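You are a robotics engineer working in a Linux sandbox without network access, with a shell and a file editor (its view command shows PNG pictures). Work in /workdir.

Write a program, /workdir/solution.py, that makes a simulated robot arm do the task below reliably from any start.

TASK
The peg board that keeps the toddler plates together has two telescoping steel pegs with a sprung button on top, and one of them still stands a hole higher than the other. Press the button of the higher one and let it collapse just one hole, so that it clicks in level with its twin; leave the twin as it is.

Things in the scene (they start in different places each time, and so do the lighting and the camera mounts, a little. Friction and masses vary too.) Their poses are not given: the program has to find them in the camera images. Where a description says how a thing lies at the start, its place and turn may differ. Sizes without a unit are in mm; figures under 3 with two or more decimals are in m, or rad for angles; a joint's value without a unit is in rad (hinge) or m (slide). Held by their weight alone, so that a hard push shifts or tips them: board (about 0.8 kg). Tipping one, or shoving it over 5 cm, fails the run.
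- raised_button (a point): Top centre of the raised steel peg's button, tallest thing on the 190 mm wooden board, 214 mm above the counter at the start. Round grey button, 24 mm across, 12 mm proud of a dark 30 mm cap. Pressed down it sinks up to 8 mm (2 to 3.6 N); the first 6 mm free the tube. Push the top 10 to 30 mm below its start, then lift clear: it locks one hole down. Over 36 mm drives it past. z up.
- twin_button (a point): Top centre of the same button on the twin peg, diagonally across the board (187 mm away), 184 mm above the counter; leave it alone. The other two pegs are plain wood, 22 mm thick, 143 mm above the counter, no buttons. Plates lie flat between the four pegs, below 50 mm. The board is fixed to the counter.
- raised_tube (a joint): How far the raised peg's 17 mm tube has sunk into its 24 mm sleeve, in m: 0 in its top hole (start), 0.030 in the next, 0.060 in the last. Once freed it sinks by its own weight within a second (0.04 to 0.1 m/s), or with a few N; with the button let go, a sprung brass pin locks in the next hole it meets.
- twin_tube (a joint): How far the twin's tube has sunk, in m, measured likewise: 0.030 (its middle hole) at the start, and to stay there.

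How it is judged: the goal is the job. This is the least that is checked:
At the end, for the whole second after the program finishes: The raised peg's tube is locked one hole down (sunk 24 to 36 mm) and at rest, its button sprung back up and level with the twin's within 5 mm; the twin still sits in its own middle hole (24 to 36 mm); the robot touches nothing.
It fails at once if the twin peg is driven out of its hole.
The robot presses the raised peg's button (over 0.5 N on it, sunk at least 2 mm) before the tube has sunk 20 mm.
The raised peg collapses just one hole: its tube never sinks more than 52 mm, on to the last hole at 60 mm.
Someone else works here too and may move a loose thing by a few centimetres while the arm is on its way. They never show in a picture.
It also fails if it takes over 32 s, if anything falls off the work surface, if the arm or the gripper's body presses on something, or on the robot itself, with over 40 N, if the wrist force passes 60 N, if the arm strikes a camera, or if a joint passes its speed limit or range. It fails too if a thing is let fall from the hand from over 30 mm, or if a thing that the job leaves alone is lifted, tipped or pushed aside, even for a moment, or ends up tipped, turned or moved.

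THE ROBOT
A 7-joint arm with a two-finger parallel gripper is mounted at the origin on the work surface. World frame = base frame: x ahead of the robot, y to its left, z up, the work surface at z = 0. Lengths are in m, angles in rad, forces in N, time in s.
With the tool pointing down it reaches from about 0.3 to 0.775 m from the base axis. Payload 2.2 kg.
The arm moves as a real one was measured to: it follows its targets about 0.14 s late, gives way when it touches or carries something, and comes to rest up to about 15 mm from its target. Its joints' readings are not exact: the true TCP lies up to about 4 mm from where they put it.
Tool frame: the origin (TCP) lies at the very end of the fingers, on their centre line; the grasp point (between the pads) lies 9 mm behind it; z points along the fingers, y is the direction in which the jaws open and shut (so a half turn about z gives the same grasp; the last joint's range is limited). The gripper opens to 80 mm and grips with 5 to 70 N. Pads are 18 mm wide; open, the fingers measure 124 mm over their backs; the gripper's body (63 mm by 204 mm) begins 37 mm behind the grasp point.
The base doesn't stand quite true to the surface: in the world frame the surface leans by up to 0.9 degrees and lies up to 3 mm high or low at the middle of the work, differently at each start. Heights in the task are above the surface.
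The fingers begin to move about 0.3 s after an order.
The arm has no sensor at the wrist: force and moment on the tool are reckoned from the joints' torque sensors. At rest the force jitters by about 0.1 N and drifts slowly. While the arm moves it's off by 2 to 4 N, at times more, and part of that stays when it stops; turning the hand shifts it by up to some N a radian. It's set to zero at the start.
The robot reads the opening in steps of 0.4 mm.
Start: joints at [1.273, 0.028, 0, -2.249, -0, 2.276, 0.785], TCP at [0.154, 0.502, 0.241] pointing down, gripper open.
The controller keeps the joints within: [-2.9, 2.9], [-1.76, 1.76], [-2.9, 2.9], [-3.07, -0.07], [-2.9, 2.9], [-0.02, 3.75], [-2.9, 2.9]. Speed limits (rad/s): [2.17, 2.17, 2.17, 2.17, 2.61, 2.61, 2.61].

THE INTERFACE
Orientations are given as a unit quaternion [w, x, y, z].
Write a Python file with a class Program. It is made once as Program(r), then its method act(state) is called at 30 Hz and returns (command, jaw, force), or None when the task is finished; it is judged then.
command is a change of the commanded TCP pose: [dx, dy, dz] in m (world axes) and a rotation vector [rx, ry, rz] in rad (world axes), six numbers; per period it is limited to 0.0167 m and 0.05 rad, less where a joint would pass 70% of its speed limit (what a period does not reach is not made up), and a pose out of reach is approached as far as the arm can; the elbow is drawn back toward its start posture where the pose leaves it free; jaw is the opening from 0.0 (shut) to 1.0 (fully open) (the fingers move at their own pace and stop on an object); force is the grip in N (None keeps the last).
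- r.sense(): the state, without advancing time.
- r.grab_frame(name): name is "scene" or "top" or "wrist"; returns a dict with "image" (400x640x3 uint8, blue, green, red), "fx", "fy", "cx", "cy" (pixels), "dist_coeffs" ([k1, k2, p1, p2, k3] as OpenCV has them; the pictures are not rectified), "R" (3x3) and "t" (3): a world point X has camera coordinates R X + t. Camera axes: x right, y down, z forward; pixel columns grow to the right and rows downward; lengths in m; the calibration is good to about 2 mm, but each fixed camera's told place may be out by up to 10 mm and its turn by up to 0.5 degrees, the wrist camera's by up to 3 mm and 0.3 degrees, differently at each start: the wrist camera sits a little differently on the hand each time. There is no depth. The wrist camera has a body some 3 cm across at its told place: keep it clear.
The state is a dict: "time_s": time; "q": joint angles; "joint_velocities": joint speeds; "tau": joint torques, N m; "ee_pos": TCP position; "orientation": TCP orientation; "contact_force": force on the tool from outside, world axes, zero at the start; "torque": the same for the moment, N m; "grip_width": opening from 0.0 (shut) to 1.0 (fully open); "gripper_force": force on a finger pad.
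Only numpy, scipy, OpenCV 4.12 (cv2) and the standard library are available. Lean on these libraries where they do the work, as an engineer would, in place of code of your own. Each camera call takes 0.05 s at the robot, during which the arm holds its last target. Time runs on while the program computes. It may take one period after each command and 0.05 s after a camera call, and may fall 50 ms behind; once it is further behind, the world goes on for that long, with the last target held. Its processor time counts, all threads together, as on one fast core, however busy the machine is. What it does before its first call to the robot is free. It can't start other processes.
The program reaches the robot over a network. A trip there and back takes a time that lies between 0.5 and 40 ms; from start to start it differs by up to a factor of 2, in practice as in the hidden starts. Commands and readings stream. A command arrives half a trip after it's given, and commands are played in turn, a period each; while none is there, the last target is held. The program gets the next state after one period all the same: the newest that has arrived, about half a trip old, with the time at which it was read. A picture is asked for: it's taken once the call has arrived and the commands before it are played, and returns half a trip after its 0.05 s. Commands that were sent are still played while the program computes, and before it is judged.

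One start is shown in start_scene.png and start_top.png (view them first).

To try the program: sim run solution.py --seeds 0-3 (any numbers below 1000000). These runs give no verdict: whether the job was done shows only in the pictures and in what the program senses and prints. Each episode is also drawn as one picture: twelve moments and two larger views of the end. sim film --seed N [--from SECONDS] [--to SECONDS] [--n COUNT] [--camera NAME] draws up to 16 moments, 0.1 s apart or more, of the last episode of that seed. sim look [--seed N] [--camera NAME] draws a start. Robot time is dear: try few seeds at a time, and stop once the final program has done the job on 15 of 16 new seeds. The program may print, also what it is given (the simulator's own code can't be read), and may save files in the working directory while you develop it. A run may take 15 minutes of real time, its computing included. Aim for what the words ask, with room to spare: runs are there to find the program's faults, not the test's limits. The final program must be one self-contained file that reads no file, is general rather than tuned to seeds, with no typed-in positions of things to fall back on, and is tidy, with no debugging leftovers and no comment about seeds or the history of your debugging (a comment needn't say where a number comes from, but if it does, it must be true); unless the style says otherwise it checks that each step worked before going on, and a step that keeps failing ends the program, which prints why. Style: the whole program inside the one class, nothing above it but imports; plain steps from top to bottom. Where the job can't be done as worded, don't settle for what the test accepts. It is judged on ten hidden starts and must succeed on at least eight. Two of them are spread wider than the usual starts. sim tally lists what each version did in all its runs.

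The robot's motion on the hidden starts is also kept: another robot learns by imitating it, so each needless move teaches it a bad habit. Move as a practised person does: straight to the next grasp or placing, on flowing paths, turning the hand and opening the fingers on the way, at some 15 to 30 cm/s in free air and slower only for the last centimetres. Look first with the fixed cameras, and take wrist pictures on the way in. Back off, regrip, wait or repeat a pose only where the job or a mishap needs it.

View /workdir/start_scene.png

View /workdir/start_top.png

```bash
cd /workdir; ls -la; sim --help; sim run --help; sim look --help; sim film --help
```

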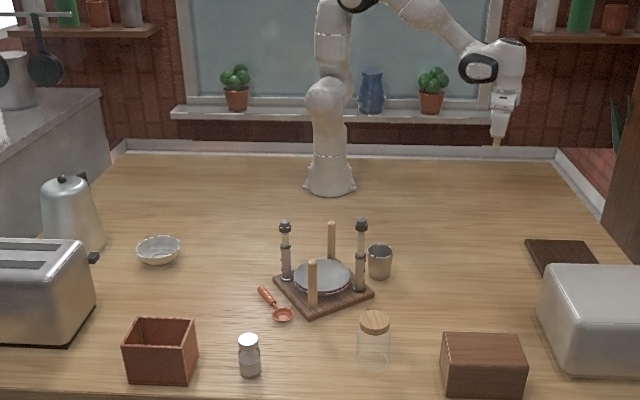

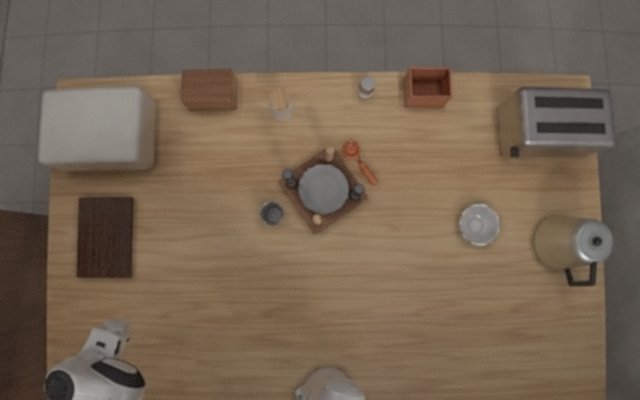

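```text
total 636
drwxr-xr-x  3 agent agent   4096 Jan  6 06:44 .
drwxr-xr-x 23 root  root    4096 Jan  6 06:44 ..
drwxr-xr-x  2 agent agent   4096 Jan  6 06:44 pics
-rw-r--r--  1 agent agent 337802 Jan  1  1970 start_scene.png
-rw-r--r--  1 agent agent 295760 Jan  1  1970 start_top.png
usage: sim [-h] {run,look,film,tally} ...

positional arguments:
  {run,look,film,tally}

options:
  -h, --help            show this help message and exit
usage: sim run [-h] [--seeds SEEDS] [--film] program

positional arguments:
  program

options:
  -h, --help     show this help message and exit
  --seeds SEEDS
  --film
usage: sim look [-h] [--seed SEED] [--camera CAMERA]

options:
  -h, --help       show this help message and exit
  --seed SEED
  --camera CAMERA
usage: sim film [-h] [--seed SEED] [--from START] [--to STOP] [--n N]
                [--camera CAMERA]

options:
  -h, --help       show this help message and exit
  --seed SEED
  --from START
  --to STOP
  --n N
  --camera CAMERA
```

```bash
cd /workdir; for s in 0 1 2 3; do for c in scene top; do sim look --seed $s --camera $c; done; done; sim look --seed 0 --camera wrist; ls pics; sim tally; nproc; python3 -c "import cv2,scipy;print(cv2.__version__)"
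```

```text
picture: /workdir/pics/look_1.png
picture: /workdir/pics/look_2.png
picture: /workdir/pics/look_3.png
picture: /workdir/pics/look_4.png
picture: /workdir/pics/look_5.png
picture: /workdir/pics/look_6.png
picture: /workdir/pics/look_7.png
picture: /workdir/pics/look_8.png
picture: /workdir/pics/look_9.png
look_1.png
look_2.png
look_3.png
look_4.png
look_5.png
look_6.png
look_7.png
look_8.png
look_9.png
no runs yet
4
4.12.0
```

```bash
cd /workdir; cat > probe.py <<'E'
import pickle, time, os
class Program:
    def __init__(s, r):
        d={c:r.grab_frame(c) for c in ("scene","top","wrist")}
        d['state']=r.sense()
        n=len([f for f in os.listdir('.') if f.startswith('start_') and f.endswith('.pkl')])
        name='start_%d.pkl'%int(abs(d['scene']['t'][0])*1e7)
        pickle.dump(d,open(name,'wb')); print(name)
        for c in ("scene","top","wrist"):
            print(c,{k:v for k,v in d[c].items() if k!='image'}, -d[c]['R'].T@d[c]['t'])
        print(d['state'])
    def act(s, st): return None
E
sim run probe.py --seeds 0; python3 -c "
import cv2,numpy as np
ims=[cv2.imread(f'pics/look_{i}.png') for i in range(1,9)]
print(ims[0].shape)
cv2.imwrite('m.png',np.vstack([np.hstack(ims[i:i+2]) for i in range(0,8,2)]))"
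```

View /workdir/m.png

```text
seed 0: ran (1.45 s)
  peaks (forces smoothed over 0.04 s; joint_speed as a share of its limit): {'wrist_N': 0.03, 'joint_speed': 0.0}
  printed:
    start_102553.pkl
    scene {'fx': 545.2154638432067, 'fy': 545.2154638432067, 'cx': 325.6734620479882, 'cy': 200.71606860912433, 'dist_coeffs': array([-0.02351142,  0.        ,  0.        ,  0.        ,  0.        ]), 'R': array([[-0.04138605,  0.9989691 ,  0.01865313],
           [ 0.44506768,  0.03514678, -0.89480694],
           [-0.89454008, -0.02873062, -0.44606345]]), 't': array([ 0.01025532, -0.02186461,  1.89304205])} [1.70355764 0.044912   0.82466096]
    top {'fx': 473.227315518404, 'fy': 473.227315518404, 'cx': 320.6645008736847, 'cy': 202.21062407307303, 'dist_coeffs': array([-0.11759898,  0.        ,  0.        ,  0.        ,  0.        ]), 'R': array([[ 0.00821026, -0.99992571, -0.00900913],
           [-0.9942337 , -0.00719954, -0.10699305],
           [ 0.10692024,  0.00983563, -0.99421895]]), 't': array([0.00821146, 0.55628685, 1.33564818])} [ 4.10203890e-01 -9.21075921e-04  1.38751954e+00]
    wrist {'fx': 276.7394169027204, 'fy': 276.7394169027204, 'cx': 319.2726281546064, 'cy': 201.21787627704245, 'dist_coeffs': array([-0.0357878,  0.       ,  0.       ,  0.       ,  0.       ]), 'R': array([[ 9.55782961e-01, -2.94071743e-01,  8.61197549e-04],
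           [-2.78897604e-01, -9.05528067e-01,  3.19742154e-01],
           [-9.32472940e-02, -3.05844289e-01, -9.47504202e-01]]), 't': array([-0.00257844,  0.4563942 ,  0.50724492])} [0.17705089 0.56765747 0.33469045]
    {'time_s': 0.15, 'q': array([ 1.27290535e+00,  2.81494811e-02, -9.07092488e-04, -2.24816635e+00,
           -3.39088082e-06,  2.27622117e+00,  7.85407462e-01]), 'joint_velocities': array([ 3.29298991e-04,  3.23834482e-04, -5.47662545e-05,  1.09424943e-03,
            2.09777731e-04,  5.30757037e-04,  2.76143762e-04]), 'tau': array([ 6.00295959e-02, -2.94239401e+01,  1.54639812e-01,  2.08987494e+01,
            4.77748414e-01,  2.32991409e+00, -2.28381727e-02]), 'ee_pos': array([0.15459633, 0.50189526, 0.24115274]), 'orientation': array([ 3.94184647e-05,  8.04480980e-01,  5.93978409e-01, -2.97229838e-05]), 'contact_force': array([ 0.00406191, -0.01577372, -0.00090938]), 'torque': array([-0.00733985, -0.00269923,  0.0031487 ]), 'gripper_force': 0.0, 'grip_width': 1.0006211180124223}
1 run
(400, 640, 3)
```

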